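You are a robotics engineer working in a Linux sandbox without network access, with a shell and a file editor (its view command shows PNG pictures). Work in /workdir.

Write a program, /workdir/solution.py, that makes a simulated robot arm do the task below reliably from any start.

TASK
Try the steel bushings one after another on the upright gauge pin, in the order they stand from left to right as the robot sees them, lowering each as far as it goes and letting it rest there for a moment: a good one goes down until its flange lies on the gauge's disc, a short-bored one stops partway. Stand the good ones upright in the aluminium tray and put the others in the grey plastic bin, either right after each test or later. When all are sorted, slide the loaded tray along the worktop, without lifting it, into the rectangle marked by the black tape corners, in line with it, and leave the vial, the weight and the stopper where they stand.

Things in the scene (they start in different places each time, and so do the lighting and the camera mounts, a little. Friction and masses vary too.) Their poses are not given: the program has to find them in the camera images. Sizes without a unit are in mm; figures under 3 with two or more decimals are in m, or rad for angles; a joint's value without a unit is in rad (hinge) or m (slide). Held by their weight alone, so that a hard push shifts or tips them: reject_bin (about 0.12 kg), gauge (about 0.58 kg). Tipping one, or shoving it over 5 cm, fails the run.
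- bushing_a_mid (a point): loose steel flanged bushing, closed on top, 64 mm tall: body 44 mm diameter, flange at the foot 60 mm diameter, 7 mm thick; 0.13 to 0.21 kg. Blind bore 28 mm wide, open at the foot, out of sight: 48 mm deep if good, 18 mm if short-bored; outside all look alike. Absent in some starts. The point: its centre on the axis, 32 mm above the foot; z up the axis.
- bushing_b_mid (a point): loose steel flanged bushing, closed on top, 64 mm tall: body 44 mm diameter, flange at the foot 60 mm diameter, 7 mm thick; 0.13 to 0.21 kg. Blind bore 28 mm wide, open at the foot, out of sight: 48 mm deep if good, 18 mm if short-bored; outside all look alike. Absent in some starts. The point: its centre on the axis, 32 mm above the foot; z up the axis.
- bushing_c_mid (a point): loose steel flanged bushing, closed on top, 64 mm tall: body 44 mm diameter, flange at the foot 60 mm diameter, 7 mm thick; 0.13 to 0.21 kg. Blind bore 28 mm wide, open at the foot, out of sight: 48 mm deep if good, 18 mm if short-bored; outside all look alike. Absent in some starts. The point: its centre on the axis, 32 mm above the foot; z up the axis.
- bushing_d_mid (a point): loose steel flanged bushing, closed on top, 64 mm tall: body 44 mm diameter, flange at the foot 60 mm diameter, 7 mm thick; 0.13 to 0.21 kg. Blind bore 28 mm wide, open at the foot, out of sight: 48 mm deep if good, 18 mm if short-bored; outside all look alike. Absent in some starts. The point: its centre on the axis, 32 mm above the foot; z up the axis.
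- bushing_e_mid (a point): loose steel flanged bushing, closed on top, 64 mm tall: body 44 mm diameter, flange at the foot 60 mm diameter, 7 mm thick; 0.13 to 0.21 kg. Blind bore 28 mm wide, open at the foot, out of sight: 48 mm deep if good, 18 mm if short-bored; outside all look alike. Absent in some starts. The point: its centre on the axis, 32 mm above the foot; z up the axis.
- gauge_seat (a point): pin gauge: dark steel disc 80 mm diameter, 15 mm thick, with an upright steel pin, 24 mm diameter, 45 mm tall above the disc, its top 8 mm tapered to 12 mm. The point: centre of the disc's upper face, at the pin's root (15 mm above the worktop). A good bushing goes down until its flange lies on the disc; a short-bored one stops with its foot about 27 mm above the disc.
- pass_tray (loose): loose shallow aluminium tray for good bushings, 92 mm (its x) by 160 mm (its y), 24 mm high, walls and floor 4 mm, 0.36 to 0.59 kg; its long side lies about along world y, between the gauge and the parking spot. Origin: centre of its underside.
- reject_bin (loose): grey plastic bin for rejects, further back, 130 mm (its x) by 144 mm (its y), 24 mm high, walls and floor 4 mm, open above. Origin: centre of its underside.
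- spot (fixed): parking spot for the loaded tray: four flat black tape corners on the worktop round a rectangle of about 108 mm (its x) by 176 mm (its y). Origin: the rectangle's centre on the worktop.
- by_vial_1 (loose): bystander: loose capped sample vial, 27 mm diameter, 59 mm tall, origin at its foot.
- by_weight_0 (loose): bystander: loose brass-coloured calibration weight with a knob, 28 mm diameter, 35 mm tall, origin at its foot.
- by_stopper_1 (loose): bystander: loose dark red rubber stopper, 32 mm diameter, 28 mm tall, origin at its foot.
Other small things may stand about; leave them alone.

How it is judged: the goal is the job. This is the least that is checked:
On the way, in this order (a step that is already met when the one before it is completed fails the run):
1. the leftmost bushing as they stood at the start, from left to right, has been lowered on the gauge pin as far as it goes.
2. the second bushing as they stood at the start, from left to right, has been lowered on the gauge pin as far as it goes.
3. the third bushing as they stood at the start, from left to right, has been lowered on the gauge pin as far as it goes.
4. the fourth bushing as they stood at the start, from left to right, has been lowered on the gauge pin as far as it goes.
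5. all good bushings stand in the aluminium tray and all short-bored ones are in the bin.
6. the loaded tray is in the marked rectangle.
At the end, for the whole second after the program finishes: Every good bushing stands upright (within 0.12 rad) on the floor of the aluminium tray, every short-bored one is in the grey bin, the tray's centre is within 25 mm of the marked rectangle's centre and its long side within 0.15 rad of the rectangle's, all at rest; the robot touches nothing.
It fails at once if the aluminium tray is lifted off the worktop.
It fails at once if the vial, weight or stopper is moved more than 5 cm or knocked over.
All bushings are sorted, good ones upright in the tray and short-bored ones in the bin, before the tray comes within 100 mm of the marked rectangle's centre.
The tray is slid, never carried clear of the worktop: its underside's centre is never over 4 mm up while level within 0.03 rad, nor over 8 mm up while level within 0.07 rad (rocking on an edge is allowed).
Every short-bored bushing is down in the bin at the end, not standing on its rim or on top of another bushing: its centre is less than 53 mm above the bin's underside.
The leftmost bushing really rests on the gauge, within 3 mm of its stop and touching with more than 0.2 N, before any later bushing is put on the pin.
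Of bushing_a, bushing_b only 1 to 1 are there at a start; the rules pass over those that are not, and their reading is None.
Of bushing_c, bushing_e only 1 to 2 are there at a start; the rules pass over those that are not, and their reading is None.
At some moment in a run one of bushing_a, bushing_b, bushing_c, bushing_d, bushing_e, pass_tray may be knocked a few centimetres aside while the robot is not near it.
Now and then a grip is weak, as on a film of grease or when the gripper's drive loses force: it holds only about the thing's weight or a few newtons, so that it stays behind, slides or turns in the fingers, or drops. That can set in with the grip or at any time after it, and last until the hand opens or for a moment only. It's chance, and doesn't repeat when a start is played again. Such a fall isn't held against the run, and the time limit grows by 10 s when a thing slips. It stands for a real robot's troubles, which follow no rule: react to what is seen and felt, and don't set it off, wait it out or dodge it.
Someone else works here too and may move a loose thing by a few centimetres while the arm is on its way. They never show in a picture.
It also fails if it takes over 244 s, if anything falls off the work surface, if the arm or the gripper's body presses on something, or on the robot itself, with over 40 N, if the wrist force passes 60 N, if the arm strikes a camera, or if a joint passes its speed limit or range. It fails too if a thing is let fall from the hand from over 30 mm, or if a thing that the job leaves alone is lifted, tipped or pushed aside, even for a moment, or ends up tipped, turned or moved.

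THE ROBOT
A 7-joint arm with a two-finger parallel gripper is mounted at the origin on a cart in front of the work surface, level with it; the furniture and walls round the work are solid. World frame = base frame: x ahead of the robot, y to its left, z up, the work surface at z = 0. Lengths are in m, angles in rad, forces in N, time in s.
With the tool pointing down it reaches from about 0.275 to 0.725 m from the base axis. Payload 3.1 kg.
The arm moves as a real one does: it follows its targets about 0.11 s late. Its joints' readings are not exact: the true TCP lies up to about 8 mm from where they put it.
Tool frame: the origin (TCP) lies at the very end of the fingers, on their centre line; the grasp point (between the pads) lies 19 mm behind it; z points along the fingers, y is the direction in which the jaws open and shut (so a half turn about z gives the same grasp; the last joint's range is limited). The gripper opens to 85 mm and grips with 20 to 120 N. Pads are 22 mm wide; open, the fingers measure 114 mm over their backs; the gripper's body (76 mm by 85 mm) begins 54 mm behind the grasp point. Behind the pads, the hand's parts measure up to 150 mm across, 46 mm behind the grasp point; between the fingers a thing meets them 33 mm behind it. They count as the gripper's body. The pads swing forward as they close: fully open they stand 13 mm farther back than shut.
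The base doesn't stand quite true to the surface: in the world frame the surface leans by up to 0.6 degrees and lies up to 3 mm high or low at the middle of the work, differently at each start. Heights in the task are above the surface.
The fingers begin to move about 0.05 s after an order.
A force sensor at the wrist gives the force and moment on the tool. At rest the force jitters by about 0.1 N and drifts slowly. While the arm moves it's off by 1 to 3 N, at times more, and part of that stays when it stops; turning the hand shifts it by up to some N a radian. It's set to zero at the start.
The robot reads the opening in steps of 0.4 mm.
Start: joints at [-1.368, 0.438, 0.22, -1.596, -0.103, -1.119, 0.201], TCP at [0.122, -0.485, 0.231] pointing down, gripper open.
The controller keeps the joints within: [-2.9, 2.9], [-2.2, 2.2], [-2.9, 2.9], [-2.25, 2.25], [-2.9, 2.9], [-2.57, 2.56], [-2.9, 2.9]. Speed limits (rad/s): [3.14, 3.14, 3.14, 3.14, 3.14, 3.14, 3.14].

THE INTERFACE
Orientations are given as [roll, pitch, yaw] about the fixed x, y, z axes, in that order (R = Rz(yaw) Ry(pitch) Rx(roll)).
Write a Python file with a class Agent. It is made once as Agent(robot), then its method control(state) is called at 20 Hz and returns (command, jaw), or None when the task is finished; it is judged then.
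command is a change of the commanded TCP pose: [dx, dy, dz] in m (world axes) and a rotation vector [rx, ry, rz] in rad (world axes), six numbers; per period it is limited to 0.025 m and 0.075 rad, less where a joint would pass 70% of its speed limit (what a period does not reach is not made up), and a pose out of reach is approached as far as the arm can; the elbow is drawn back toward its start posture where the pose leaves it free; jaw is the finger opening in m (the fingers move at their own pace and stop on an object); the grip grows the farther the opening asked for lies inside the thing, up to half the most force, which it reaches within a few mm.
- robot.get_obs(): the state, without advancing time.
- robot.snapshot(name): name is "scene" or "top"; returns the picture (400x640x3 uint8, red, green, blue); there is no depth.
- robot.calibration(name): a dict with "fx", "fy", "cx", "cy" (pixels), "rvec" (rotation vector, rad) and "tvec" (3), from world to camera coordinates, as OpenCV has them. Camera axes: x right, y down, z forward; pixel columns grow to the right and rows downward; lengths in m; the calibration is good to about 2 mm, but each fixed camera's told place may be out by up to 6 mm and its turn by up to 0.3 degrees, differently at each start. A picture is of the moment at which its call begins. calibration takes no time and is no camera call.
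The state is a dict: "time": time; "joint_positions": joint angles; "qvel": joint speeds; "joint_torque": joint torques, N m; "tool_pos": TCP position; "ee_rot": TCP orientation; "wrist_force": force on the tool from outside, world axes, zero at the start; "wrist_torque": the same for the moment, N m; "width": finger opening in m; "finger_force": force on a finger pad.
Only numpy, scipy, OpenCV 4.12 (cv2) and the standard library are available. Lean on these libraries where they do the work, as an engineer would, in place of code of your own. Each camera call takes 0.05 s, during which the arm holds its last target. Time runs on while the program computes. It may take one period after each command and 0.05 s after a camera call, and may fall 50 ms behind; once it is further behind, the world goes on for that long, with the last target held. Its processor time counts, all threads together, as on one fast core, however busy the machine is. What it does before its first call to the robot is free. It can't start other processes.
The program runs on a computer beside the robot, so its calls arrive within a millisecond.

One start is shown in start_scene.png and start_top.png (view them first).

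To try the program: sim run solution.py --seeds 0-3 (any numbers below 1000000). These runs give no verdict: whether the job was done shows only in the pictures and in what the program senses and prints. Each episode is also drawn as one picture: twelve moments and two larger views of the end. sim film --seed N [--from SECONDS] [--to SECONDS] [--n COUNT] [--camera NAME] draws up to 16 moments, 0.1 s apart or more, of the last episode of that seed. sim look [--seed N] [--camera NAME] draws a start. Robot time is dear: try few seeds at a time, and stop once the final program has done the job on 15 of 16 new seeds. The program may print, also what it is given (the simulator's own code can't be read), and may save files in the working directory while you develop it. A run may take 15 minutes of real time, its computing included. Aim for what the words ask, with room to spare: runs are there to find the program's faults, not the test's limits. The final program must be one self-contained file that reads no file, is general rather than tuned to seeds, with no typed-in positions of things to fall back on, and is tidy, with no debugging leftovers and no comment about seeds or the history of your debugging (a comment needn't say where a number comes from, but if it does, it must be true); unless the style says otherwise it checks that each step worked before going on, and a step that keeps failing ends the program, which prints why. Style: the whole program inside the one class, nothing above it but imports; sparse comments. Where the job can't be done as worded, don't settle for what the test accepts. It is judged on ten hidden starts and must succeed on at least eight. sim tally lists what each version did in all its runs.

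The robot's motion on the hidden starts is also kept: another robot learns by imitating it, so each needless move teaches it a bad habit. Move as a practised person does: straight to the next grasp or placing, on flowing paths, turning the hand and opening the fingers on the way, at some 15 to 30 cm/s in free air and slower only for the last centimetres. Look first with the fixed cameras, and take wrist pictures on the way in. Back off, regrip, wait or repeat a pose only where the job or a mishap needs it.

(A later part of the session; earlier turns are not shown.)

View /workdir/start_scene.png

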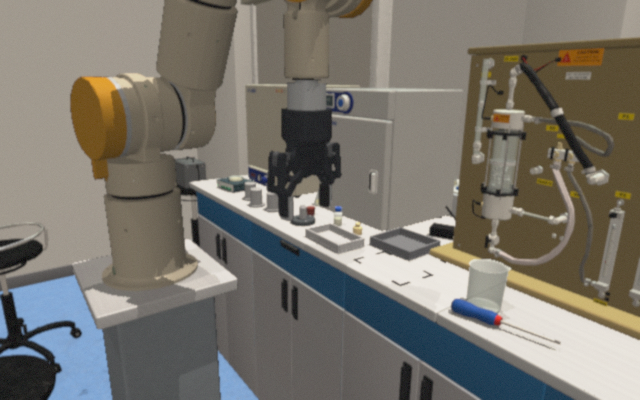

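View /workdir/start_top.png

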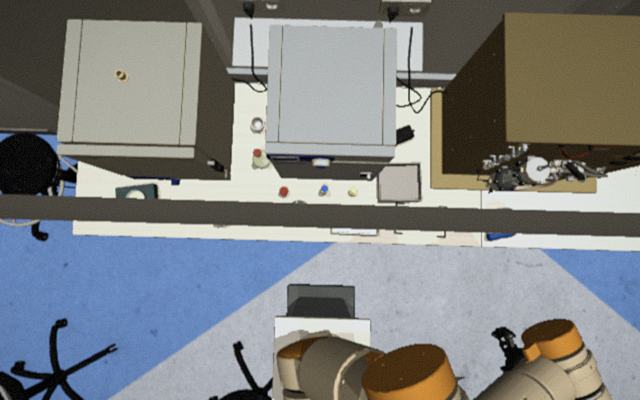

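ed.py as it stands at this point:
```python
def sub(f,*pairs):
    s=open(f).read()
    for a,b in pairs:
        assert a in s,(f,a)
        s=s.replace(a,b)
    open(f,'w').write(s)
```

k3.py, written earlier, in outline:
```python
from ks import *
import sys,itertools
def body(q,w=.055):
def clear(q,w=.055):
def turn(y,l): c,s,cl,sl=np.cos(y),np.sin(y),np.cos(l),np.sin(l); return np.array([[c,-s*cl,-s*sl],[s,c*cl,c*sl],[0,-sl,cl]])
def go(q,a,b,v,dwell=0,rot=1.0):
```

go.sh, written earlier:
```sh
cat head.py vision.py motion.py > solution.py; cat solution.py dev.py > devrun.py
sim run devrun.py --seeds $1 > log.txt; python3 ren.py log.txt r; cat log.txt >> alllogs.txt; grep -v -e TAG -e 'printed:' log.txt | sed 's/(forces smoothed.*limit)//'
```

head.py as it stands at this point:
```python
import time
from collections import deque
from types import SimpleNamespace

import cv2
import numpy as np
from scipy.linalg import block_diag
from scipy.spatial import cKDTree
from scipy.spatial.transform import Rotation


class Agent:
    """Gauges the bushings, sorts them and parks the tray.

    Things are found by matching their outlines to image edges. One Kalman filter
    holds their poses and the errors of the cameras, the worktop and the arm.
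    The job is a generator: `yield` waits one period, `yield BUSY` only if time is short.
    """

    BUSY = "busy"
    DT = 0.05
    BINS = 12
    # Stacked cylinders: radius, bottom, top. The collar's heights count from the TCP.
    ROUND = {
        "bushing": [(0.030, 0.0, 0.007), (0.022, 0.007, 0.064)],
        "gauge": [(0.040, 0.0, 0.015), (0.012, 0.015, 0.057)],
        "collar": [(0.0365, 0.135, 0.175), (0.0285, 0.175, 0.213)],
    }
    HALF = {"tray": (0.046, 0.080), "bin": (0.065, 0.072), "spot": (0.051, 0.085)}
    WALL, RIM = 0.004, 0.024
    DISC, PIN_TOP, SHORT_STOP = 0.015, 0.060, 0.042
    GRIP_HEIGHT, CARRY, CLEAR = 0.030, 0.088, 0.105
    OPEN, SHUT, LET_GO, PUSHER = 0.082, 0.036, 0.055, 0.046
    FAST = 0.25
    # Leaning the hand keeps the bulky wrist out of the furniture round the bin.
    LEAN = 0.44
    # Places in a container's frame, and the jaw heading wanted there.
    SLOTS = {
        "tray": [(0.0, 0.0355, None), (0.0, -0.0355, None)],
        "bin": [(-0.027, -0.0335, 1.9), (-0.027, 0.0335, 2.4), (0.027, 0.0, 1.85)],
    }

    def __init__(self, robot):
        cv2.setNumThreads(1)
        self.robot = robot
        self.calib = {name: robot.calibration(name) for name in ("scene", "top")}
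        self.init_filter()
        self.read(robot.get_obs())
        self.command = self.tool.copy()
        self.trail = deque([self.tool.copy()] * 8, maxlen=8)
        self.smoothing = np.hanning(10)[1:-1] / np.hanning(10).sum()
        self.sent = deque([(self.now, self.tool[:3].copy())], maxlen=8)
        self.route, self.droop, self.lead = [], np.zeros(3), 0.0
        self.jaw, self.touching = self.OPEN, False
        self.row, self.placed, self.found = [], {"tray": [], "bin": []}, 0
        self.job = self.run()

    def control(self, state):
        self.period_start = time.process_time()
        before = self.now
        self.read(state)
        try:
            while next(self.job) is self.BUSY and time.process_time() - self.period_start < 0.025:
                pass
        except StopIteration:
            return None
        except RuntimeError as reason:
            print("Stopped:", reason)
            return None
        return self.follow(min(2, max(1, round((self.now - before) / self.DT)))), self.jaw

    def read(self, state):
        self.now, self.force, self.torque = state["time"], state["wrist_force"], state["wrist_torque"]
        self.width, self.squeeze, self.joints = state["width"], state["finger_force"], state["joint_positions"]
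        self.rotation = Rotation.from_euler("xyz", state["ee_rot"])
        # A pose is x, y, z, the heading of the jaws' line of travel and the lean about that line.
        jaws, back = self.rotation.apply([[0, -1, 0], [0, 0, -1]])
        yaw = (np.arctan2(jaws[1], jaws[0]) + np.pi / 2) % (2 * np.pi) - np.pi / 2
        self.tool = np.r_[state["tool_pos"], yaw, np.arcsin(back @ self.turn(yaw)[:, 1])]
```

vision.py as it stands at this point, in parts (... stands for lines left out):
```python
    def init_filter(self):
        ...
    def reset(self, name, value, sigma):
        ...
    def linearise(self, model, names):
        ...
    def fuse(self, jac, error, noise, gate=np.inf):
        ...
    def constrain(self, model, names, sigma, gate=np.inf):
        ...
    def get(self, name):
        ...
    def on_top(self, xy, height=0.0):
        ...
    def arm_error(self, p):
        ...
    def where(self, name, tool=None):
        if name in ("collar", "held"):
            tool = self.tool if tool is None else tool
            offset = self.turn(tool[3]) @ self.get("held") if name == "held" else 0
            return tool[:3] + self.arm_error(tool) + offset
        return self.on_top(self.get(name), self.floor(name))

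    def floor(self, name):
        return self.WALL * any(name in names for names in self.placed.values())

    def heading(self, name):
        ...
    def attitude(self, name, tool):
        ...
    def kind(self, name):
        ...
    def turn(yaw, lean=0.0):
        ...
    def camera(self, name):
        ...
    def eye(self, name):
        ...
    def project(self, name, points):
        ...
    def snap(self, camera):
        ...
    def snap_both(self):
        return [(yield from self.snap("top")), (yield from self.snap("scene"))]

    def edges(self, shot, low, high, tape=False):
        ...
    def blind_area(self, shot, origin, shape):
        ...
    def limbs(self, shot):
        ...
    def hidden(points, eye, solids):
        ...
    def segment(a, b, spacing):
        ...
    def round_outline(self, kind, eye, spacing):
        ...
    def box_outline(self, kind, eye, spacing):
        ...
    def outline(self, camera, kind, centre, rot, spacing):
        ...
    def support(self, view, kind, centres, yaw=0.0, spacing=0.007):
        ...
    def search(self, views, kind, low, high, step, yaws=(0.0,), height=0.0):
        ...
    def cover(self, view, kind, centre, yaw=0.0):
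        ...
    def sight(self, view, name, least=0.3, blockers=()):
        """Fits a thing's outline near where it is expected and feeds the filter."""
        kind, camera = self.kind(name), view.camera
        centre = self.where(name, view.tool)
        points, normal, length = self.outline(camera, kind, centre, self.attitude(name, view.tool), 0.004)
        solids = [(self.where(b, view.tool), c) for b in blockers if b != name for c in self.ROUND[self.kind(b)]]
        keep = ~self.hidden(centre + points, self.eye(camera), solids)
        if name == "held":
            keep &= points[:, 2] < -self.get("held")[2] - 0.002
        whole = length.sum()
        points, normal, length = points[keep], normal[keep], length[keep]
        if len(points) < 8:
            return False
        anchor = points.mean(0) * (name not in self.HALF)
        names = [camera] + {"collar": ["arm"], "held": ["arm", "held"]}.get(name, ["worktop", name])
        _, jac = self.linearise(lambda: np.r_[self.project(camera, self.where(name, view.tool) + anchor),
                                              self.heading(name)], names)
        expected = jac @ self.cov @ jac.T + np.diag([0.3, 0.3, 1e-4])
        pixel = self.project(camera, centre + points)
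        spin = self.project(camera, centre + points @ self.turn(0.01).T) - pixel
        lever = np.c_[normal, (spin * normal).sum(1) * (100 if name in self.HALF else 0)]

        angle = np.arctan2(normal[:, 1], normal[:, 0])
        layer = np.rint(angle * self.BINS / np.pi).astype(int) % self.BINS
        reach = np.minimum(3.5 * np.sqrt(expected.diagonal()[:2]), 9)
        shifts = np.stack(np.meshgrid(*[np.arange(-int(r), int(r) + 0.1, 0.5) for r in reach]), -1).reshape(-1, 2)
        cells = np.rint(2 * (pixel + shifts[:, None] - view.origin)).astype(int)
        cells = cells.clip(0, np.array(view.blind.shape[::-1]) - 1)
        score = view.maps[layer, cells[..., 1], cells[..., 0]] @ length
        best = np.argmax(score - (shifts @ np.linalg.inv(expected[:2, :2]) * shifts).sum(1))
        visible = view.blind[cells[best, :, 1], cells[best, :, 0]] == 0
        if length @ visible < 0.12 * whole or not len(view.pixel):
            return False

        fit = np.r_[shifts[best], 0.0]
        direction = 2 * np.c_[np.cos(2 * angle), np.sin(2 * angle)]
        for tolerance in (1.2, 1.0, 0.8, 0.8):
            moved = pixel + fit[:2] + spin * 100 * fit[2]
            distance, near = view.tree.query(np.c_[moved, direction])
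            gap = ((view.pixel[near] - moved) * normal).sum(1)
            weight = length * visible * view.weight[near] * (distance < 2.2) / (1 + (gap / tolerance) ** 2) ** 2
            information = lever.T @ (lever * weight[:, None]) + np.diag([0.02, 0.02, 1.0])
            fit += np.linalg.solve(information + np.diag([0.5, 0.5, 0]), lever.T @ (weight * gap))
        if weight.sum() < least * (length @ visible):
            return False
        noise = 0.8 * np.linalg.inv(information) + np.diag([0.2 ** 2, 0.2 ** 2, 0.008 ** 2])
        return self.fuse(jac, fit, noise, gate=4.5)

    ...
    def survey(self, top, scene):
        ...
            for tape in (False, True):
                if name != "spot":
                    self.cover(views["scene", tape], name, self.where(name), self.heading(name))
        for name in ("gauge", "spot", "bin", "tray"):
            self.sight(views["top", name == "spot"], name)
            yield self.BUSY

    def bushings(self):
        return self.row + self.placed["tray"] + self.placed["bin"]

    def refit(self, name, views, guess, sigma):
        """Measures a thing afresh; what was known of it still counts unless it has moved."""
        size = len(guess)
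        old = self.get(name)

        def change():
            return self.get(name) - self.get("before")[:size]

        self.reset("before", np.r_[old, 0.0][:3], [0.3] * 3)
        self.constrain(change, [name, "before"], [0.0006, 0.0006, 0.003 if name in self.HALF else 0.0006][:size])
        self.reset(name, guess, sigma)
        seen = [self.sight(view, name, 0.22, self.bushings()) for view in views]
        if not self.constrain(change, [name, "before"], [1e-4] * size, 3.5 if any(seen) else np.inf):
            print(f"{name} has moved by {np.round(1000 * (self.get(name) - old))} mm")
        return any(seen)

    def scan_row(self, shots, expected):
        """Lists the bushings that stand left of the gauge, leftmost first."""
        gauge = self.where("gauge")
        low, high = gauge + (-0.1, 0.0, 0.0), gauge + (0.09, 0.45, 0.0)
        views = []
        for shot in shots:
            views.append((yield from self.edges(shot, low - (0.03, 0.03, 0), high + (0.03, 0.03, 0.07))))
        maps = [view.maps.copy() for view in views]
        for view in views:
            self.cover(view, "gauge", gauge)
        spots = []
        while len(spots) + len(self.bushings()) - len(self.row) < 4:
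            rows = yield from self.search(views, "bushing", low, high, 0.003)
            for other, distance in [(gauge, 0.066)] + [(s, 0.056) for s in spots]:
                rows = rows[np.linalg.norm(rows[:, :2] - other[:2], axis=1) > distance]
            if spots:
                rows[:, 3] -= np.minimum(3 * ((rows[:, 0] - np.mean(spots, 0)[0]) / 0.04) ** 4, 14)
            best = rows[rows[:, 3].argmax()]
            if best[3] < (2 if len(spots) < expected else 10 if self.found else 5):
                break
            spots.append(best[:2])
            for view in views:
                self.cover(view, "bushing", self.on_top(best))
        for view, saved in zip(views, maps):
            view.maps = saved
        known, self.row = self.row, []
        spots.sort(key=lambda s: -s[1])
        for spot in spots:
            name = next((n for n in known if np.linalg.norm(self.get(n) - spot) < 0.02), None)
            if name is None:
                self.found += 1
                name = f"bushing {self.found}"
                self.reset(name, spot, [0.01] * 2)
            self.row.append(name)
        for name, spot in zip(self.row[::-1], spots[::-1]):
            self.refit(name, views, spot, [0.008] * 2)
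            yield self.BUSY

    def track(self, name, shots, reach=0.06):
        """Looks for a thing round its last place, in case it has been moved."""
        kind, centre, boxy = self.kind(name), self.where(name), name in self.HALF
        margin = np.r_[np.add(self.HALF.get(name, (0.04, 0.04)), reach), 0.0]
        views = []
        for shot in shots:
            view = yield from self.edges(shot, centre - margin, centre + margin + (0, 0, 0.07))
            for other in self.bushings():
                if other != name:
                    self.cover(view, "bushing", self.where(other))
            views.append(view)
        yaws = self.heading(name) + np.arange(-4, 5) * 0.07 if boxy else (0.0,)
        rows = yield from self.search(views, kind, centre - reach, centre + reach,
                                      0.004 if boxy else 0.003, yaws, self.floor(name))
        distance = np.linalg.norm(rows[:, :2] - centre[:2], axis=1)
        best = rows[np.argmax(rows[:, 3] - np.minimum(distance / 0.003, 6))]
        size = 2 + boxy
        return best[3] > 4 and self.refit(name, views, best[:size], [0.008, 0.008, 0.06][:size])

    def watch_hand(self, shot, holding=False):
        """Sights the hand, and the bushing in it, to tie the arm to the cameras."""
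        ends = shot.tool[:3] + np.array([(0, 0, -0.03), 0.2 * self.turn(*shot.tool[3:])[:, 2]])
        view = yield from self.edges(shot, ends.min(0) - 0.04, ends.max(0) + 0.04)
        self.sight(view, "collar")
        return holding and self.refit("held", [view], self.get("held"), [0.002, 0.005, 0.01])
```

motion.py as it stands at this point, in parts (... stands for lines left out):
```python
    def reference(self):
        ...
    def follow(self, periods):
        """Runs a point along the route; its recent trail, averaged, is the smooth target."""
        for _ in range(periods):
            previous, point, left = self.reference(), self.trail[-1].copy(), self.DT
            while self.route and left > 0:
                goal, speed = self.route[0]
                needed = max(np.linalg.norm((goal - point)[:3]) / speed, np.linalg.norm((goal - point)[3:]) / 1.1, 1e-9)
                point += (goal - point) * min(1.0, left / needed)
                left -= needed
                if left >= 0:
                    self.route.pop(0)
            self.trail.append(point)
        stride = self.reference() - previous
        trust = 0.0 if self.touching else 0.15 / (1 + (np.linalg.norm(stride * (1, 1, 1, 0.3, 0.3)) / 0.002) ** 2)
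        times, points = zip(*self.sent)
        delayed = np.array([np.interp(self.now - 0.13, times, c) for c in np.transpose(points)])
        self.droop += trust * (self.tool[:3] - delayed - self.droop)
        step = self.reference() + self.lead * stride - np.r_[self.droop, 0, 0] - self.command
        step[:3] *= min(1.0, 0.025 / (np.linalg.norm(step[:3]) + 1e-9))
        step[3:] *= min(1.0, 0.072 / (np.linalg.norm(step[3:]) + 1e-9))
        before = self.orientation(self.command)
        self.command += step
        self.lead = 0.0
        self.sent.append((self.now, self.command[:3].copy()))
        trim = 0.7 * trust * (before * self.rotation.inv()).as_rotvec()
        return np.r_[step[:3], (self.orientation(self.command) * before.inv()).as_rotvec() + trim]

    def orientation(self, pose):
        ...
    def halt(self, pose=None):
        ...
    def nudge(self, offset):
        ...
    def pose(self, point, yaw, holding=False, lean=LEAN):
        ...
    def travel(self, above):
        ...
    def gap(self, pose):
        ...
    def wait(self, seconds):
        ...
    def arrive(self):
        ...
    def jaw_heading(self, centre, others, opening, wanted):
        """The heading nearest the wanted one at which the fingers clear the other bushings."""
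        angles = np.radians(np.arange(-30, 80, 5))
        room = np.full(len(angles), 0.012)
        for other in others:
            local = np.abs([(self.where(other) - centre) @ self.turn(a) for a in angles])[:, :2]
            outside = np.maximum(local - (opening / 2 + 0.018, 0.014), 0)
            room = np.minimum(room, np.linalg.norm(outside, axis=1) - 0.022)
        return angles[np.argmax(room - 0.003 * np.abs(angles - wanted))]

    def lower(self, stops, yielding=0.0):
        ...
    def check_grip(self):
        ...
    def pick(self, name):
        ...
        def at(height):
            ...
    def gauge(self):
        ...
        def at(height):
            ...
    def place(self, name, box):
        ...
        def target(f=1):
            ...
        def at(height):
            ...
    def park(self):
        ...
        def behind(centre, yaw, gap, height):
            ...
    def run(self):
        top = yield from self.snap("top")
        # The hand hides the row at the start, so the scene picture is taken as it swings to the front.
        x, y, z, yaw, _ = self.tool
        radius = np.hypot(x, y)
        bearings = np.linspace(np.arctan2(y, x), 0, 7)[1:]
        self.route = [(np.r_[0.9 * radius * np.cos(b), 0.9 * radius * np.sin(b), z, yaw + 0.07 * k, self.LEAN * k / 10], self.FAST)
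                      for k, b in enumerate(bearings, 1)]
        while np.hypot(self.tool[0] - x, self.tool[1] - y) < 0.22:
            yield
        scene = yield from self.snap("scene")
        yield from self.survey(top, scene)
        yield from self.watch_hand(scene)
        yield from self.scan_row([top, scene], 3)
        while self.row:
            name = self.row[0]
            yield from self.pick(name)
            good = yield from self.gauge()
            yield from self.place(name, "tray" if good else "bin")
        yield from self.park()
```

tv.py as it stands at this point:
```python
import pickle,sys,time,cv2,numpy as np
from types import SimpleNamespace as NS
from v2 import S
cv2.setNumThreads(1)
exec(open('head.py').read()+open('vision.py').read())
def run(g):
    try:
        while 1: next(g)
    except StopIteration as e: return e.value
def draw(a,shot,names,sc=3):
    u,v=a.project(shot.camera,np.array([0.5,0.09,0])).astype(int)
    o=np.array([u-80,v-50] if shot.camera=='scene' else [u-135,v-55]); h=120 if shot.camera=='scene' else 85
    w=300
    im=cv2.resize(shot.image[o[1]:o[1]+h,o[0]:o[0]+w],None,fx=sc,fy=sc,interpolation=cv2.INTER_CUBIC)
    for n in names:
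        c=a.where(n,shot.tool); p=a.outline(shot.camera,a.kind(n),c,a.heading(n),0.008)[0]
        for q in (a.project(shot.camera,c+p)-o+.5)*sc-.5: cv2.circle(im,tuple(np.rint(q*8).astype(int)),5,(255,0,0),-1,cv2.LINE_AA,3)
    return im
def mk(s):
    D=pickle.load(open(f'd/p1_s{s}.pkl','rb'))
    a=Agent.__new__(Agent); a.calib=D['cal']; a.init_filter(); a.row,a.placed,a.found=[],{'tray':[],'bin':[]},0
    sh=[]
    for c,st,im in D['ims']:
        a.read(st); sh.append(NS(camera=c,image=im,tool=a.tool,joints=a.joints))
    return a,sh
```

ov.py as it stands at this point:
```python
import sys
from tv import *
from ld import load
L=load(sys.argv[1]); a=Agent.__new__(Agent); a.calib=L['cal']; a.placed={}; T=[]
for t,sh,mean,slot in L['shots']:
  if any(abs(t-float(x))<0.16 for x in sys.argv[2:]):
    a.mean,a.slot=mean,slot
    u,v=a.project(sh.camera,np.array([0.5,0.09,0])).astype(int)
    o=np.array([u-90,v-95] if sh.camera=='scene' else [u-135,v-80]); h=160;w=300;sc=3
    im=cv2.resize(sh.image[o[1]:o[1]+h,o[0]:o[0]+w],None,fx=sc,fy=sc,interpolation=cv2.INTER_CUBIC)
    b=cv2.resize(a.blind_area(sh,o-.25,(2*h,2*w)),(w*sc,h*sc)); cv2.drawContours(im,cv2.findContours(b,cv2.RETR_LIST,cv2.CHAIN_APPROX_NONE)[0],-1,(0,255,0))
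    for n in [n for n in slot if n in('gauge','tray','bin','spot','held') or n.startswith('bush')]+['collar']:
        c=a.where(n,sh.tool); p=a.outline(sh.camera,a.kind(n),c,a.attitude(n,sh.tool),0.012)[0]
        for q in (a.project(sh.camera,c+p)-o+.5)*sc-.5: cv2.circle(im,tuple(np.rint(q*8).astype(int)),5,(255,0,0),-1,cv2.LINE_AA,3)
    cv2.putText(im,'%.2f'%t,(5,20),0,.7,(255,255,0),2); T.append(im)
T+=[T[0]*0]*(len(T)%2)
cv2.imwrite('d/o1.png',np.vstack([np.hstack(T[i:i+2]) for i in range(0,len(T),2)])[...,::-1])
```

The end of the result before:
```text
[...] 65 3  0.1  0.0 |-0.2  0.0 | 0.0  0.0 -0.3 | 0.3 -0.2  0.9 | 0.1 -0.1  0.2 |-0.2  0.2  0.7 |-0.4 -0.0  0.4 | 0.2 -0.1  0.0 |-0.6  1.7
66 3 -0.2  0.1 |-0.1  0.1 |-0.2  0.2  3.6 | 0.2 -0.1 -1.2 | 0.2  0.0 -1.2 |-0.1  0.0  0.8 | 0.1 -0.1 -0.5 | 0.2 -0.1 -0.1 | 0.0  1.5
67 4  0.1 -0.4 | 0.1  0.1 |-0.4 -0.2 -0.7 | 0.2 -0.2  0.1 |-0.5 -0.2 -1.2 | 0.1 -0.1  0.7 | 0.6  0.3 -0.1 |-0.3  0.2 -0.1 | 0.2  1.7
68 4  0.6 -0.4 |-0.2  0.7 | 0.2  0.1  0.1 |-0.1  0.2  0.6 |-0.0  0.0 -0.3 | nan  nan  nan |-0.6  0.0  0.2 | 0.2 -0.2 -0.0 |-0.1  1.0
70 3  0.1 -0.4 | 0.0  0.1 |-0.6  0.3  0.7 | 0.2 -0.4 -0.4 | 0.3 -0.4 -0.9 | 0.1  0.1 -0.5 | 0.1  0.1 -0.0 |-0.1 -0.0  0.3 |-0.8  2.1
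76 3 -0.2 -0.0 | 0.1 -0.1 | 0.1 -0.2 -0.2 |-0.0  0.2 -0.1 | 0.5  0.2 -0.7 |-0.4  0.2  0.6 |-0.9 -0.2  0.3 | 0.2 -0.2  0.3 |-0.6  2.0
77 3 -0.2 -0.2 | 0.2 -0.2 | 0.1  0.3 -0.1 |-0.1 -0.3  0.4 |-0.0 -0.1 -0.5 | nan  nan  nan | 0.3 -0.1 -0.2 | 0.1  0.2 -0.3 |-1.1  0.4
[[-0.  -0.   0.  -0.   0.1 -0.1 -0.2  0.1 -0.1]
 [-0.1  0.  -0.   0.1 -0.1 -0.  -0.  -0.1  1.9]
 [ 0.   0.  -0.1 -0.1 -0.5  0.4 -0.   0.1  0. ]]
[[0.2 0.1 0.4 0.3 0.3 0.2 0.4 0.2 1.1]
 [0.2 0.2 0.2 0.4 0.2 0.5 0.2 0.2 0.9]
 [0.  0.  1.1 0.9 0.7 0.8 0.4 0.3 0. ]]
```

```bash
cd /workdir; cat > head.py <<'E'
import time
from collections import deque
from types import SimpleNamespace

import cv2
import numpy as np
from scipy.linalg import block_diag
from scipy.spatial import cKDTree
from scipy.spatial.transform import Rotation


class Agent:
    """Gauges the bushings, sorts them and parks the tray.

    Things are found by matching their outlines to image edges. One Kalman filter
    holds their poses and the errors of the cameras, the worktop and the arm.
    The job is a generator: `yield` waits one period, `yield BUSY` only if time is short.
    A pose is x, y, z, the heading of the jaws' line of travel and the lean about that line.
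    """

    class Mishap(Exception):
        """The bushing is not, or no longer, safely in the hand."""

    BUSY = "busy"
    DT = 0.05
    BINS = 12
    # Stacked cylinders: radius, bottom, top. The hand's black collar counts from the TCP.
    ROUND = {
        "bushing": [(0.030, 0.0, 0.007), (0.022, 0.007, 0.064)],
        "gauge": [(0.040, 0.0, 0.015), (0.012, 0.015, 0.057)],
        "collar": [(0.0365, 0.135, 0.173), (0.0285, 0.173, 0.213)],
    }
    HALF = {"tray": (0.046, 0.080), "bin": (0.065, 0.072), "spot": (0.051, 0.085)}
    WALL, RIM = 0.004, 0.024
    GOOD_STOP, SHORT_STOP, PIN_TOP = 0.015, 0.042, 0.060
    GRIP_HEIGHT, CARRY, CLEAR = 0.029, 0.092, 0.105
    OPEN, SHUT, LET_GO, PUSHER = 0.082, 0.036, 0.054, 0.046
    FAST, SPIN = 0.25, 0.7
    # Leaning the hand keeps the bulky wrist out of the furniture round the bin.
    LEAN, HEADING = 0.37, 0.8
    # Places in a container's own frame, and the jaw heading wanted there.
    SLOTS = {
        "tray": [(0.0, 0.0355, HEADING), (0.0, -0.0355, HEADING)],
        "bin": [(-0.027, 0.0335, 1.95), (-0.027, -0.0335, 0.85), (0.027, 0.0, 1.8)],
    }

    def __init__(self, robot):
        cv2.setNumThreads(1)
        self.robot = robot
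        self.calib = {name: robot.calibration(name) for name in ("scene", "top")}
        self.init_filter()
        self.read(robot.get_obs())
        self.command = self.tool.copy()
        self.trail = deque([self.tool.copy()] * 8, maxlen=8)
        self.smoothing = np.hanning(10)[1:-1] / np.hanning(10).sum()
        self.sent = deque([(self.now, self.tool[:3].copy())], maxlen=8)
        self.route, self.droop, self.lead = [], np.zeros(3), 0.0
        self.jaw, self.touching, self.holding = self.OPEN, False, False
        self.row, self.placed, self.found, self.base = [], {"tray": [], "bin": []}, 0, {}
        self.job = self.run()

    def control(self, state):
        self.period_start = time.process_time()
        before = self.now
        self.read(state)
        try:
            if self.holding and self.width < self.SHUT + 0.003:
                self.holding = False
                step = self.job.throw(self.Mishap("it slipped out of the fingers"))
            else:
                step = next(self.job)
            while step is self.BUSY and time.process_time() - self.period_start < 0.025:
                step = next(self.job)
        except StopIteration:
            return None
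        except RuntimeError as reason:
            print("Stopped:", reason)
            return None
        return self.follow(self.now - before), self.jaw

    def read(self, state):
        self.now, self.force, self.torque = state["time"], state["wrist_force"], state["wrist_torque"]
        self.width, self.squeeze = state["width"], state["finger_force"]
        self.joints, self.joint_speed = state["joint_positions"], np.abs(state["qvel"]).max()
        self.rotation = Rotation.from_euler("xyz", state["ee_rot"])
        jaws, back = self.rotation.apply([[0, -1, 0], [0, 0, -1]])
        yaw = (np.arctan2(jaws[1], jaws[0]) + np.pi / 2) % (2 * np.pi) - np.pi / 2
        self.tool = np.r_[state["tool_pos"], yaw, np.arcsin(back @ self.turn(yaw)[:, 1])]
E
python3 - <<'E'
from ed import sub
sub('vision.py',('''self.floor(name))

    def floor(self, name):
        return self.WALL * any(name in names for names in self.placed.values())
''','''self.base.get(name, 0.0))
'''),
('''        return [(yield from self.snap("top")), (yield from self.snap("scene"))]''','''        top = yield from self.snap("top")
        return [(yield from self.snap("scene")), top]'''),
("        noise = 0.8 * np.linalg.inv(information) + np.diag([0.2 ** 2, 0.2 ** 2, 0.008 ** 2])","        bias = 0.35 if name in self.HALF else 0.22\n        noise = 0.8 * np.linalg.inv(information) + np.diag(np.square([bias, bias, 0.011]))"))
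v=open('vision.py').read()
v=v[:v.index('    def bushings(self)')]+'''    def bushings(self):
        return self.row + self.placed["tray"] + self.placed["bin"]

    def refit(self, name, views, guess, sigma):
        """Measures a thing afresh; what was known of it still counts unless it has moved."""
        size, old = len(guess), self.get(name)
        units = np.array([1, 1, 0.08 if name in self.HALF else 1])[:size]

        def change():
            return (self.get(name) - self.get("before")[:size]) * units

        self.reset("before", np.r_[old, 0.0][:3], [0.3] * 3)
        self.constrain(change, [name, "before"], [0.0005] * size)
        self.reset(name, guess, sigma)
        seen = any([self.sight(view, name, 0.22, self.bushings()) for view in views])
        gate = 3.5 if seen and np.linalg.norm(change()) > 0.004 else np.inf
        if not self.constrain(change, [name, "before"], [1e-4] * size, gate):
            print(f"{self.now:.1f} s: {name} has moved by {1000 * np.linalg.norm((self.get(name) - old) * units):.0f} mm")
        return seen

    def views_round(self, shots, centre, margin, others):
        views, margin = [], np.r_[margin, 0.0]
        for shot in shots:
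            view = yield from self.edges(shot, centre - margin, centre + margin + (0, 0, 0.07))
            for other in others:
                self.cover(view, self.kind(other), self.where(other, shot.tool))
            views.append(view)
        return views

    def scan_row(self, shots, expected):
        """Lists the bushings that stand left of the gauge, leftmost first."""
        gauge = self.where("gauge")
        centre, reach = gauge + (-0.005, 0.23, 0.0), np.array([0.105, 0.23, 0.0])
        views = yield from self.views_round(shots, centre, reach[:2] + 0.03, ["gauge"])
        maps = [view.maps.copy() for view in views]
        spots = []
        while len(spots) + len(self.bushings()) - len(self.row) < 4:
            rows = yield from self.search(views, "bushing", centre - reach, centre + reach, 0.003)
            for other, distance in [(gauge, 0.064)] + [(s, 0.056) for s in spots]:
                rows = rows[np.linalg.norm(rows[:, :2] - other[:2], axis=1) > distance]
            if spots:
                rows[:, 3] -= np.minimum(3 * ((rows[:, 0] - np.mean(spots, 0)[0]) / 0.04) ** 4, 14)
            best = rows[rows[:, 3].argmax()]
            if best[3] < (2 if len(spots) < expected else 10 if self.found else 5):
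                break
            spots.append(best[:2])
            for view in views:
                self.cover(view, "bushing", self.on_top(best))
        for view, saved in zip(views, maps):
            view.maps = saved
        known, self.row = self.row, []
        spots.sort(key=lambda s: -s[1])
        for spot in spots:
            name = min(known, key=lambda n: np.linalg.norm(self.get(n) - spot), default=None)
            if name and (len(spots) == expected or np.linalg.norm(self.get(name) - spot) < 0.04):
                known.remove(name)
            else:
                self.found += 1
                name = f"bushing {self.found}"
                self.reset(name, spot, [0.01] * 2)
            self.row.append(name)
        for name, spot in zip(self.row[::-1], spots[::-1]):
            self.refit(name, views, spot, [0.008] * 2)
            yield self.BUSY

    def track(self, name, shots, reach=0.055):
        """Looks for a thing round its last place, in case it has been moved."""
        centre, boxy = self.where(name), name in self.HALF
        others = [b for b in self.bushings() if b != name]
        views = yield from self.views_round(shots, centre, np.add(self.HALF.get(name, (0.04, 0.04)), reach),
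                                            others + ["held"] * self.holding)
        yaw = self.heading(name)
        rows = yield from self.search(views, self.kind(name), centre - reach, centre + reach, 0.003,
                                      yaw + np.arange(-5, 6) * 0.06 if boxy else (0.0,), self.base.get(name, 0.0))
        distance = np.linalg.norm((rows[:, :3] - (centre[0], centre[1], yaw)) * (1, 1, 0.08), axis=1)
        best = rows[np.argmax(rows[:, 3] - np.minimum(distance / 0.003, 6))]
        size = 2 + boxy
        if best[3] < 4 or not self.refit(name, views, best[:size], [0.008, 0.008, 0.06][:size]):
            return False
        self.carry_along(name, centre, yaw)
        return True

    def carry_along(self, box, centre, yaw):
        for name in self.placed.get(box, []):
            moved = self.where(box) + self.turn(self.heading(box) - yaw) @ (self.where(name) - centre)
            if np.linalg.norm(moved - self.where(name)) > 0.005:
                self.reset(name, moved[:2], [0.003] * 2)

    def watch_hand(self, shot):
        """Sights the hand, and the bushing in it, to tie the arm to the cameras."""
        ends = shot.tool[:3] + np.array([(0, 0, -0.03), 0.2 * self.turn(*shot.tool[3:])[:, 2]])
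        view = yield from self.edges(shot, ends.min(0) - 0.04, ends.max(0) + 0.04)
        self.sight(view, "collar")
        return self.holding and self.refit("held", [view], self.get("held"), [0.002, 0.005, 0.01])
'''
open('vision.py','w').write(v)
sub('tv.py',("a.row,a.placed,a.found=","a.base={}; a.holding=False; a.row,a.placed,a.found="))
sub('ov.py',("a.placed={};","a.base={};"))
E
cat > motion.py <<'E'

    # ---- motion ----

    def reference(self):
        return self.smoothing @ np.array(self.trail)

    def follow(self, elapsed):
        """Runs a point along the route; its recent trail, averaged, is the smooth target."""
        unhurried = self.joint_speed < 1.1
        for _ in range(2 if elapsed > 1.5 * self.DT and unhurried else 1):
            previous, point = self.reference(), self.trail[-1].copy()
            left = self.DT * min(1.0, 1.4 / (self.joint_speed + 1e-6)) ** 2
            while self.route and left > 0:
                goal, speed = self.route[0]
                way = goal - point
                needed = max(np.linalg.norm(way[:3]) / speed, np.linalg.norm(way[3:]) / self.SPIN, 1e-9)
                point += way * min(1.0, left / needed)
                left -= needed
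                if left >= 0:
                    self.route.pop(0)
            self.trail.append(point)
        stride = self.reference() - previous
        # At low speed, learn how far the arm stands off its lagged command.
        trust = 0.0 if self.touching else 0.2 / (1 + (np.linalg.norm(stride * (1, 1, 1, 0.3, 0.3)) / 0.003) ** 2)
        times, points = zip(*self.sent)
        moments = self.now - np.array([0.08, 0.12, 0.19, 0.27])
        lagged = np.array([np.interp(moments, times, c).mean() for c in np.transpose(points)])
        self.droop += trust * (self.tool[:3] - lagged - self.droop)
        step = self.reference() + self.lead * unhurried * stride - np.r_[self.droop, 0, 0] - self.command
        step[:3] *= min(1.0, 0.025 / (np.linalg.norm(step[:3]) + 1e-9))
        step[3:] *= min(1.0, 0.07 / (np.linalg.norm(step[3:]) + 1e-9))
        before = self.orientation(self.command)
        self.command += step
        self.lead = 0.0
        self.sent.append((self.now, self.command[:3].copy()))
        trim = 0.4 * trust * (before * self.rotation.inv()).as_rotvec()
        return np.r_[step[:3], (self.orientation(self.command) * before.inv()).as_rotvec() + trim]

    def orientation(self, pose):
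        return Rotation.from_matrix(self.turn(*pose[3:]) @ [[0, -1, 0], [-1, 0, 0], [0, 0, -1]])

    def halt(self, pose):
        self.route = []
        self.trail.extend([pose] * 8)

    def nudge(self, offset):
        offset = np.r_[offset, 0.0, 0.0]
        self.trail.extend([p + offset for p in self.trail])
        self.route = [(goal + offset, speed) for goal, speed in self.route]

    def pose(self, point, yaw, lean=LEAN):
        """The pose that brings the TCP, or the foot of a held bushing, to a point."""
        point = point - (self.turn(yaw) @ self.get("held") if self.holding else 0)
        return np.r_[point - self.arm_error(point), yaw, lean]

    def travel(self, above):
        """Up to the height of a pose, then across to it; the bin is entered and left by its front."""
        start, stops = self.trail[-1], []
        if start[2] < above[2] - 0.008:
            start = np.r_[start[:2], above[2], start[3:]]
            stops.append((start, 0.2))
        door = np.array([self.get("bin")[0] - 0.11, self.get("bin")[1] + 0.06])
        for inside, outside in ((start, above), (above, start)):
            if inside[0] > door[0] + 0.04 and inside[1] < door[1] + 0.02 < outside[1]:
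                share = np.linalg.norm(door - inside[:2]) / np.linalg.norm((outside - inside)[:2])
                stops.append((np.r_[door, (inside + (outside - inside) * min(share, 0.3))[2:]], self.FAST))
        self.route = stops + [(above, self.FAST)]

    def hover(self, low, both=False):
        """Finishes the route and takes pictures while curving down towards a pose."""
        while self.route:
            self.jaw = self.jaw if self.holding or self.tool[2] < 0.08 else self.travel_opening
            yield
        self.route = [(low, 0.06)]
        yield from self.wait(0.1 if both else 0.15)
        return (yield from self.snap_both()) if both else [(yield from self.snap("scene"))]

    def wait(self, seconds, until=None):
        end = self.now + seconds - 1e-6
        while self.now < end and not (until and until()):
            yield

    def arrive(self):
        while self.route:
            yield
        yield from self.wait(0.35)

    def lower(self, stops, slow, yielding=0.0):
        """Goes down through (pose, speed) stops, feeling finely below the height `slow`.

        Returns the force and moment that stopped the hand, or None.
        """
        first = stops[0][0]
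        self.route = [(np.r_[first[:2], max(first[2], self.trail[-1][2]), first[3:]], 0.12)] + list(stops)
        recent = deque([np.r_[self.force, self.torque]] * 4, maxlen=4)
        while self.route or self.reference()[2] > stops[-1][0][2] + 0.0005:
            yield
            load = np.r_[self.force, self.torque] - np.mean(recent, 0)
            if load[2] > (3.0 if self.tool[2] < slow else 7.0):
                self.touching = True
                here = self.reference()
                self.halt(np.r_[here[:2], self.tool[2] + (0.0004 if self.tool[2] < slow else 0.003), here[3:]])
                yield from self.wait(0.1)
                return np.r_[self.force, self.torque] - np.mean(recent, 0)
            side = np.linalg.norm(load[:2])
            if self.tool[2] > slow:
                recent.append(np.r_[self.force, self.torque])
            elif side > 1.5:
                self.nudge(np.r_[load[:2] / side * min(yielding * (side - 1.5), 0.001), 0])
        return None

    def contact_side(self, load):
        """Unit direction from the held bushing's axis to where its foot was touched."""
        sensor = self.where("collar") + 0.15 * self.turn(*self.tool[3:])[:, 2]
        moment = load[3:] - np.cross(self.where("held") - sensor, load[:3])
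        side = np.array([-moment[1], moment[0]])
        return side / (np.linalg.norm(side) + 1e-9)

    def jaw_heading(self, centre, others, opening, wanted):
        """The heading nearest the wanted one at which the fingers clear the other bushings."""
        angles = wanted + np.radians(np.arange(-50, 55, 5))
        room = np.full(len(angles), 0.006)
        for other in others:
            local = np.abs([(self.where(other) - centre) @ self.turn(a) - (0, 0.003, 0) for a in angles])[:, :2]
            outside = np.maximum(local - (opening / 2 + 0.016, 0.012), 0)
            room = np.minimum(room, np.linalg.norm(outside, axis=1) - 0.022)
        return angles[np.argmax(room - 0.006 * np.abs(angles - wanted))]

    def inside(self, box, xy, margin):
        local = (np.asarray(xy)[..., :2] - self.get(box)[:2]) @ self.turn(self.heading(box))[:2, :2]
        return (np.abs(local) < np.subtract(self.HALF[box], margin)).all(-1)

    # ---- the job ----

    def run(self):
        top = yield from self.snap("top")
        # The hand hides the row at the start, so the scene picture is taken as it swings to the front.
        x, y, z, yaw, _ = self.tool
        radius = 0.9 * np.hypot(x, y)
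        bearings = np.linspace(np.arctan2(y, x), 0, 7)[1:]
        self.route = [(np.r_[radius * np.cos(b), radius * np.sin(b), z, yaw + 0.07 * k, self.LEAN * k / 10], self.FAST)
                      for k, b in enumerate(bearings, 1)]
        yield from self.wait(3.0, lambda: np.hypot(self.tool[0] - x, self.tool[1] - y) > 0.22)
        scene = yield from self.snap("scene")
        yield from self.survey(top, scene)
        yield from self.watch_hand(scene)
        yield from self.scan_row([scene, top], 3)
        if len(self.row) < 3:
            raise RuntimeError("cannot find the bushings")
        while self.row:
            yield from self.sort(self.row[0])
        yield from self.park()

    def sort(self, name):
        box = None
        for _ in range(6):
            try:
                yield from self.pick(name)
                if box is None:
                    box = yield from self.test(name)
                    print(f"{self.now:.1f} s: {name} is {'good' if box == 'tray' else 'short-bored'}")
                yield from self.place(name, box)
                break
            except self.Mishap as reason:
                print(f"{self.now:.1f} s: trouble with {name}: {reason}")
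                yield from self.recover(name)
                if box and self.base[name] == self.WALL and self.inside(box, self.get(name), 0.025):
                    self.placed[box].append(name)
                    break
        else:
            raise RuntimeError(f"cannot get a lasting hold of {name}")
        shots = yield from self.snap_both()
        self.touching = False
        self.route = [(np.r_[self.trail[-1][:2], max(self.CLEAR, self.trail[-1][2]), self.trail[-1][3:]], 0.2)]
        yield from self.scan_row(shots, len(self.row))

    def pick(self, name):
        def aim():
            wanted = self.SLOTS["bin"][0][2] if self.inside("bin", self.get(name), -0.03) else self.HEADING
            others = [b for b in self.bushings() if b != name]
            return self.jaw_heading(self.where(name), others, self.OPEN, wanted)

        def at(height):
            ahead = self.turn(yaw)[:, 1] * 0.019 * np.sin(self.LEAN)
            return self.pose(self.where(name) + (0, 0, height) - ahead, yaw)

        yaw, self.travel_opening = aim(), self.OPEN
        self.travel(at(self.CLEAR))
        shots = yield from self.hover(at(0.082), both=True)
        yield from self.watch_hand(shots[0])
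        expected = self.get(name)
        yield from self.track(name, shots)
        if np.linalg.norm(self.get(name) - expected) > 0.008:
            yaw = aim()
        self.jaw = self.OPEN
        if (yield from self.lower([(at(0.065), 0.12), (at(0.045), 0.06), (at(self.GRIP_HEIGHT), 0.08)], 0.0)) is not None:
            raise self.Mishap("a finger came down on something")
        self.jaw = self.SHUT
        yield from self.wait(0.8, lambda: self.squeeze > 15)
        self.touching = True
        yield from self.wait(0.1)
        if not (0.040 < self.width < 0.047 and self.squeeze > 15):
            raise self.Mishap("the grip is not firm")
        self.row = [b for b in self.row if b != name]
        self.holding = True
        self.reset("held", [0, 0, -self.GRIP_HEIGHT], [0.0005, 0.02, 0.02])
        self.constrain(lambda: ((self.where("held") - self.where(name)) @ self.turn(self.tool[3]))[1:],
                       ["held", "arm", "worktop", name], [0.001, 0.0003])
        self.grip = self.get("held")
        self.route = [(self.pose(self.on_top(self.where("held"), self.CARRY), yaw), 0.2)]
        yield from self.wait(0.2)
        self.touching = False

    def slipped(self):
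        return abs(self.get("held")[2] - self.grip[2]) > 0.008 or self.squeeze < 15

    def test(self, name):
        """Lowers the held bushing on the pin and returns the container it belongs in."""
        def at(height):
            return self.pose(self.on_top(self.get("gauge"), height), self.HEADING)

        def foot():
            return self.where("held")[2] - self.where("gauge")[2]

        self.travel(at(self.CARRY))
        yield from self.wait(0.25)
        yield from self.watch_hand((yield from self.snap("scene")))
        if self.slipped():
            self.travel(at(self.CARRY))
        shots = yield from self.hover(at(0.074))
        yield from self.watch_hand(shots[0])
        yield from self.track("gauge", shots)
        for _ in range(6):
            stops = [(at(0.066), 0.06), (at(0.037), 0.025), (at(0.023), 0.06), (at(0.005), 0.02)]
            load = yield from self.lower(stops, at(0.064)[2], 0.0003)
            self.touching = True
            if load is None or foot() < 0.05:
                yield from self.rest(0.25)
                self.rest_shots = yield from self.snap_both()
                yield from self.watch_hand(self.rest_shots[0])
                yield from self.rest(0.15)
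            for box, stop in (("tray", self.GOOD_STOP), ("bin", self.SHORT_STOP)):
                if abs(foot() - stop) < 0.0065:
                    self.constrain(lambda: self.where("held") - self.on_top(self.get("gauge"), stop),
                                   ["held", "arm", "worktop", "gauge"], [0.0015, 0.0015, 0.0007], 5)
                    return box
            print(f"{self.now:.1f} s: {name} stuck {1000 * foot():.0f} mm up; trying again")
            if load is not None and foot() > 0.048:
                miss = np.clip(0.009 - 0.75 * (self.PIN_TOP - foot()), 0.003, 0.009)
                self.reset("gauge", self.where("held")[:2] + miss * self.contact_side(load), [0.003] * 2)
            self.route = [(np.r_[self.trail[-1][:2], at(0.068)[2], self.trail[-1][3:]], 0.08)]
            yield from self.arrive()
            self.touching = False
            yield from self.watch_hand((yield from self.snap("scene")))
        raise RuntimeError(f"cannot get {name} down the pin")

    def rest(self, seconds):
        """Stays on the stop, easing off to a light load."""
        end = self.now + seconds - 1e-6
        while self.now < end:
            self.nudge([0, 0, 3e-5 * max(self.force[2] - 8, 0)])
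            yield

    def free_slot(self, box):
        """The first slot that the bushings already there leave room for, shifted a little if need be."""
        limit = np.subtract(self.HALF[box], self.WALL + 0.030)
        grid = np.stack(np.meshgrid(*[np.arange(-h, h, 0.001) for h in limit]), -1).reshape(-1, 2)
        room = np.minimum((limit - np.abs(grid)).min(1), 0.003)
        for other in self.placed[box]:
            local = (self.where(other) - self.where(box)) @ self.turn(self.heading(box))
            room = np.minimum(room, np.linalg.norm(grid - local[:2], axis=1) - 0.060)
        slots = np.array(self.SLOTS[box])
        cost = 0.1 * np.linalg.norm(grid[:, None] - slots[:, :2], axis=2) + 0.0007 * np.arange(len(slots))
        cell, slot = np.unravel_index(np.argmax(room[:, None] - cost), cost.shape)
        if room[cell] < -0.006:
            raise RuntimeError(f"no room left in the {box}")
        return np.r_[grid[cell], 0.0], slots[slot, 2]

    def place(self, name, box):
        def target(share=1.0):
            return self.where(box) + self.turn(self.heading(box)) @ (slot * share)

        def aim():
            return self.jaw_heading(target(), self.placed[box], self.LET_GO, wanted)

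        def at(height):
            # Pass the rim a little nearer the middle, then ease out to the slot.
            return self.pose(target(0.87 if height > 0.02 else 1.0) + (0, 0, height), yaw)

        if self.slipped():
            raise self.Mishap("the grip is giving way")
        slot, wanted = self.free_slot(box)
        yaw = aim()
        self.travel(at(self.CARRY))
        yield from self.wait(0.2)
        self.touching = False
        for thing in [box] + self.placed[box]:
            yield from self.track(thing, self.rest_shots)
        slot, wanted = self.free_slot(box)
        yaw = aim()
        self.travel(at(self.CARRY))
        yield from self.wait(0.6, lambda: self.where("held")[2] > self.where("gauge")[2] + 0.065)
        yield from self.watch_hand((yield from self.snap("scene")))
        if self.slipped():
            self.travel(at(self.CARRY))
        shots = yield from self.hover(at(0.076))
        yield from self.watch_hand(shots[0])
        yield from self.track(box, shots)
        stops = [(at(0.04), 0.15), (at(0.021), 0.05), (at(0.012), 0.045)]
        for attempt in range(5):
            load = yield from self.lower(stops + [(at(-0.005), 0.02)], at(0.02)[2])
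            if load is None or self.where("held")[2] > target()[2] + 0.009:
                yield from self.watch_hand((yield from self.snap("scene")))
            height = self.where("held")[2] - target()[2]
            if height < (0.014 if box == "bin" and attempt else 0.009):
                break
            print(f"{self.now:.1f} s: {name} caught {1000 * height:.0f} mm up in the {box}; trying again")
            if load is not None:
                slot = slot - 0.004 * np.r_[self.contact_side(load), 0] @ self.turn(self.heading(box))
            self.route = [(self.trail[-1] + (0, 0, 0.006, 0, 0), 0.06)]
            yield from self.arrive()
            self.touching = False
            stops = [(at(h), 0.03) for h in (0.021, 0.012) if h < height or h < 0.02]
        else:
            raise RuntimeError(f"cannot set {name} down in the {box}")
        self.constrain(lambda: self.where("held")[2:] - self.where(box)[2] - self.WALL,
                       ["held", "arm", "worktop"], [0.001], 3)
        self.reset(name, self.where("held")[:2], [0.0015] * 2)
        self.base[name], self.holding, self.touching, self.jaw = self.WALL, False, True, self.LET_GO
        self.placed[box].append(name)

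    def recover(self, name):
        """Lets go if need be, lifts the hand clear and finds the bushing again."""
        last = self.where(name) if name in self.row else self.where("held")
        self.route = []
        self.holding, self.jaw = False, self.LET_GO if self.width < self.LET_GO else self.jaw
        yield from self.wait(0.2)
        self.touching = False
        self.row = [b for b in self.row if b != name]
        for retreat in (0.0, 0.1):
            here = self.trail[-1]
            self.route = [(np.r_[here[0] - retreat, here[1], max(here[2], 0.13), here[3:]], 0.2)]
            yield from self.arrive()
            shots = yield from self.snap_both()
            if (yield from self.find_standing(name, last, shots)):
                return
        raise RuntimeError(f"{name} is lost or has fallen over")

    def find_standing(self, name, last, shots):
        centre, reach = self.on_top(last), 0.12
        views = yield from self.views_round(shots, centre, [reach + 0.04] * 2, self.bushings())
        rows = yield from self.search(views, "bushing", centre - reach, centre + reach, 0.003)
        rows = rows[np.linalg.norm(rows[:, :2] - self.get("gauge"), axis=1) > 0.06]
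        for box in self.placed:
            rows = rows[~self.inside(box, rows, -0.02)]
        raised = yield from self.search(views, "bushing", centre - reach, centre + reach, 0.003, height=self.WALL)
        raised[:, 2] = self.WALL
        rows = np.vstack([rows] + [raised[self.inside(box, raised, 0.028)] for box in self.placed])
        if np.linalg.norm(last[:2] - self.get("gauge")) < reach:
            for stop in (self.GOOD_STOP, self.SHORT_STOP):
                gauge = self.get("gauge")
                pinned = yield from self.search(views, "bushing", gauge - 0.006, gauge + 0.007, 0.003, height=stop)
                pinned[:, 2] = stop
                rows = np.vstack([rows, pinned])
        x, y, base, score = rows[np.argmax(rows[:, 3] - 60 * np.linalg.norm(rows[:, :2] - last[:2], axis=1))]
        self.base[name] = base
        self.reset(name, [x, y], [0.005] * 2)
        return score > 12 and any([self.sight(view, name, 0.22, self.bushings()) for view in views])

    def park(self):
        def behind(tray, gap, height):
            point = np.r_[tray[:2], 0] + self.turn(tray[2]) @ (side, self.HALF["tray"][1] + 0.011 + gap, 0)
            return self.pose(self.on_top(point, height), tray[2], 0.0)

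        def offset():
            return (self.where("spot") - self.where("tray")) @ self.turn(self.heading("spot"))

        side, self.travel_opening = 0.0, self.PUSHER
        self.travel(behind(self.get("tray"), 0.008, self.CLEAR))
        shots = yield from self.hover(behind(self.get("tray"), 0.008, 0.08), both=True)
        yield from self.watch_hand(shots[0])
        if not (yield from self.track("tray", shots)):
            raise RuntimeError("cannot see the tray")
        start, spot = self.get("tray"), self.get("spot")
        way = (self.where("spot") - self.where("tray")) @ self.turn((start[2] + spot[2]) / 2)
        side = np.clip(0.08 * way[0] / way[1], -0.012, 0.012)
        near_disc = np.linalg.norm(behind(start, 0.008, 0)[:2] - self.get("gauge")) < 0.06
        entry = behind(start, 0.008, 0.017 if near_disc else 0.011)
        stops = [(behind(start, 0.008, 0.034), 0.14), (entry, 0.06)]
        if (yield from self.lower(stops, 0.0)) is not None:
            raise RuntimeError("no room for the fingers behind the tray")
        self.route = [(behind(start, -0.002, 0.017 if near_disc else 0.011), 0.04), (behind(spot, 0.0, 0.011), 0.12)]
        yield from self.arrive()
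        yield from self.wait(0.1)
        self.reset("tray", spot, [0.01, 0.01, 0.1])
        self.carry_along("tray", self.on_top(start), start[2])
        shots = yield from self.snap_both()
        yield from self.track("tray", shots)
        print('tray-spot', offset(), self.heading("tray") - spot[2])
        self.route = [(behind(spot, 0.008, 0.016), 0.08), (behind(spot, 0.015, self.CLEAR), 0.2)]
        yield from self.arrive()
E
cat > cl.py <<'E'
from k3 import *
for s in sys.argv[1:]:
    S=load(s)['st']; r=[(clear(x[0]['joint_positions'],x[0]['width']),x[0]['time'],x[4]) for x in S[::2]]
    out={}
    for (d,n),t,w in r:
        k=(n,w.split('/')[1 if w.startswith('sort/') else 0])
        if d<.04 and d<out.get(k,(9,))[0]: out[k]=(d,t)
    print(s,'; '.join('%s %s %.0f@%.1f'%(*k,v[0]*1e3,v[1]) for k,v in out.items()))
E
bash go.sh 2; python3 cl.py 2; python3 an.py 2
```

```text
seed 2: ran (62.85 s, 0.05 s of it while the program computed)
  peaks : {'wrist_N': 33.79, 'joint_speed': 0.59}; upsets: ['gauge was moved 19 mm at 7.7 s', 'pass_tray knocked at 47.8 s']
    8.3 s: gauge has moved by 19 mm
    10.7 s: bushing 1 is short-bored
    23.6 s: bushing 2 is short-bored
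    26.9 s: bushing 2 caught 23 mm up in the bin; trying again
    38.1 s: bushing 3 is good
    47.8 s: bushing 4 is short-bored
    48.0 s: bin has moved by 7 mm
    51.5 s: bushing 4 caught 10 mm up in the bin; trying again
    56.3 s: tray has moved by 22 mm
    tray-spot [-3.07626874e-05  4.56148235e-05  1.04884077e-07] -0.019254992757825322
seed 2 drawn, picture: /workdir/pics/film_31_2.png
1 run
2 Winc place 27@52.0; Winc snap_both 26@52.6; Winc park 24@53.3
```

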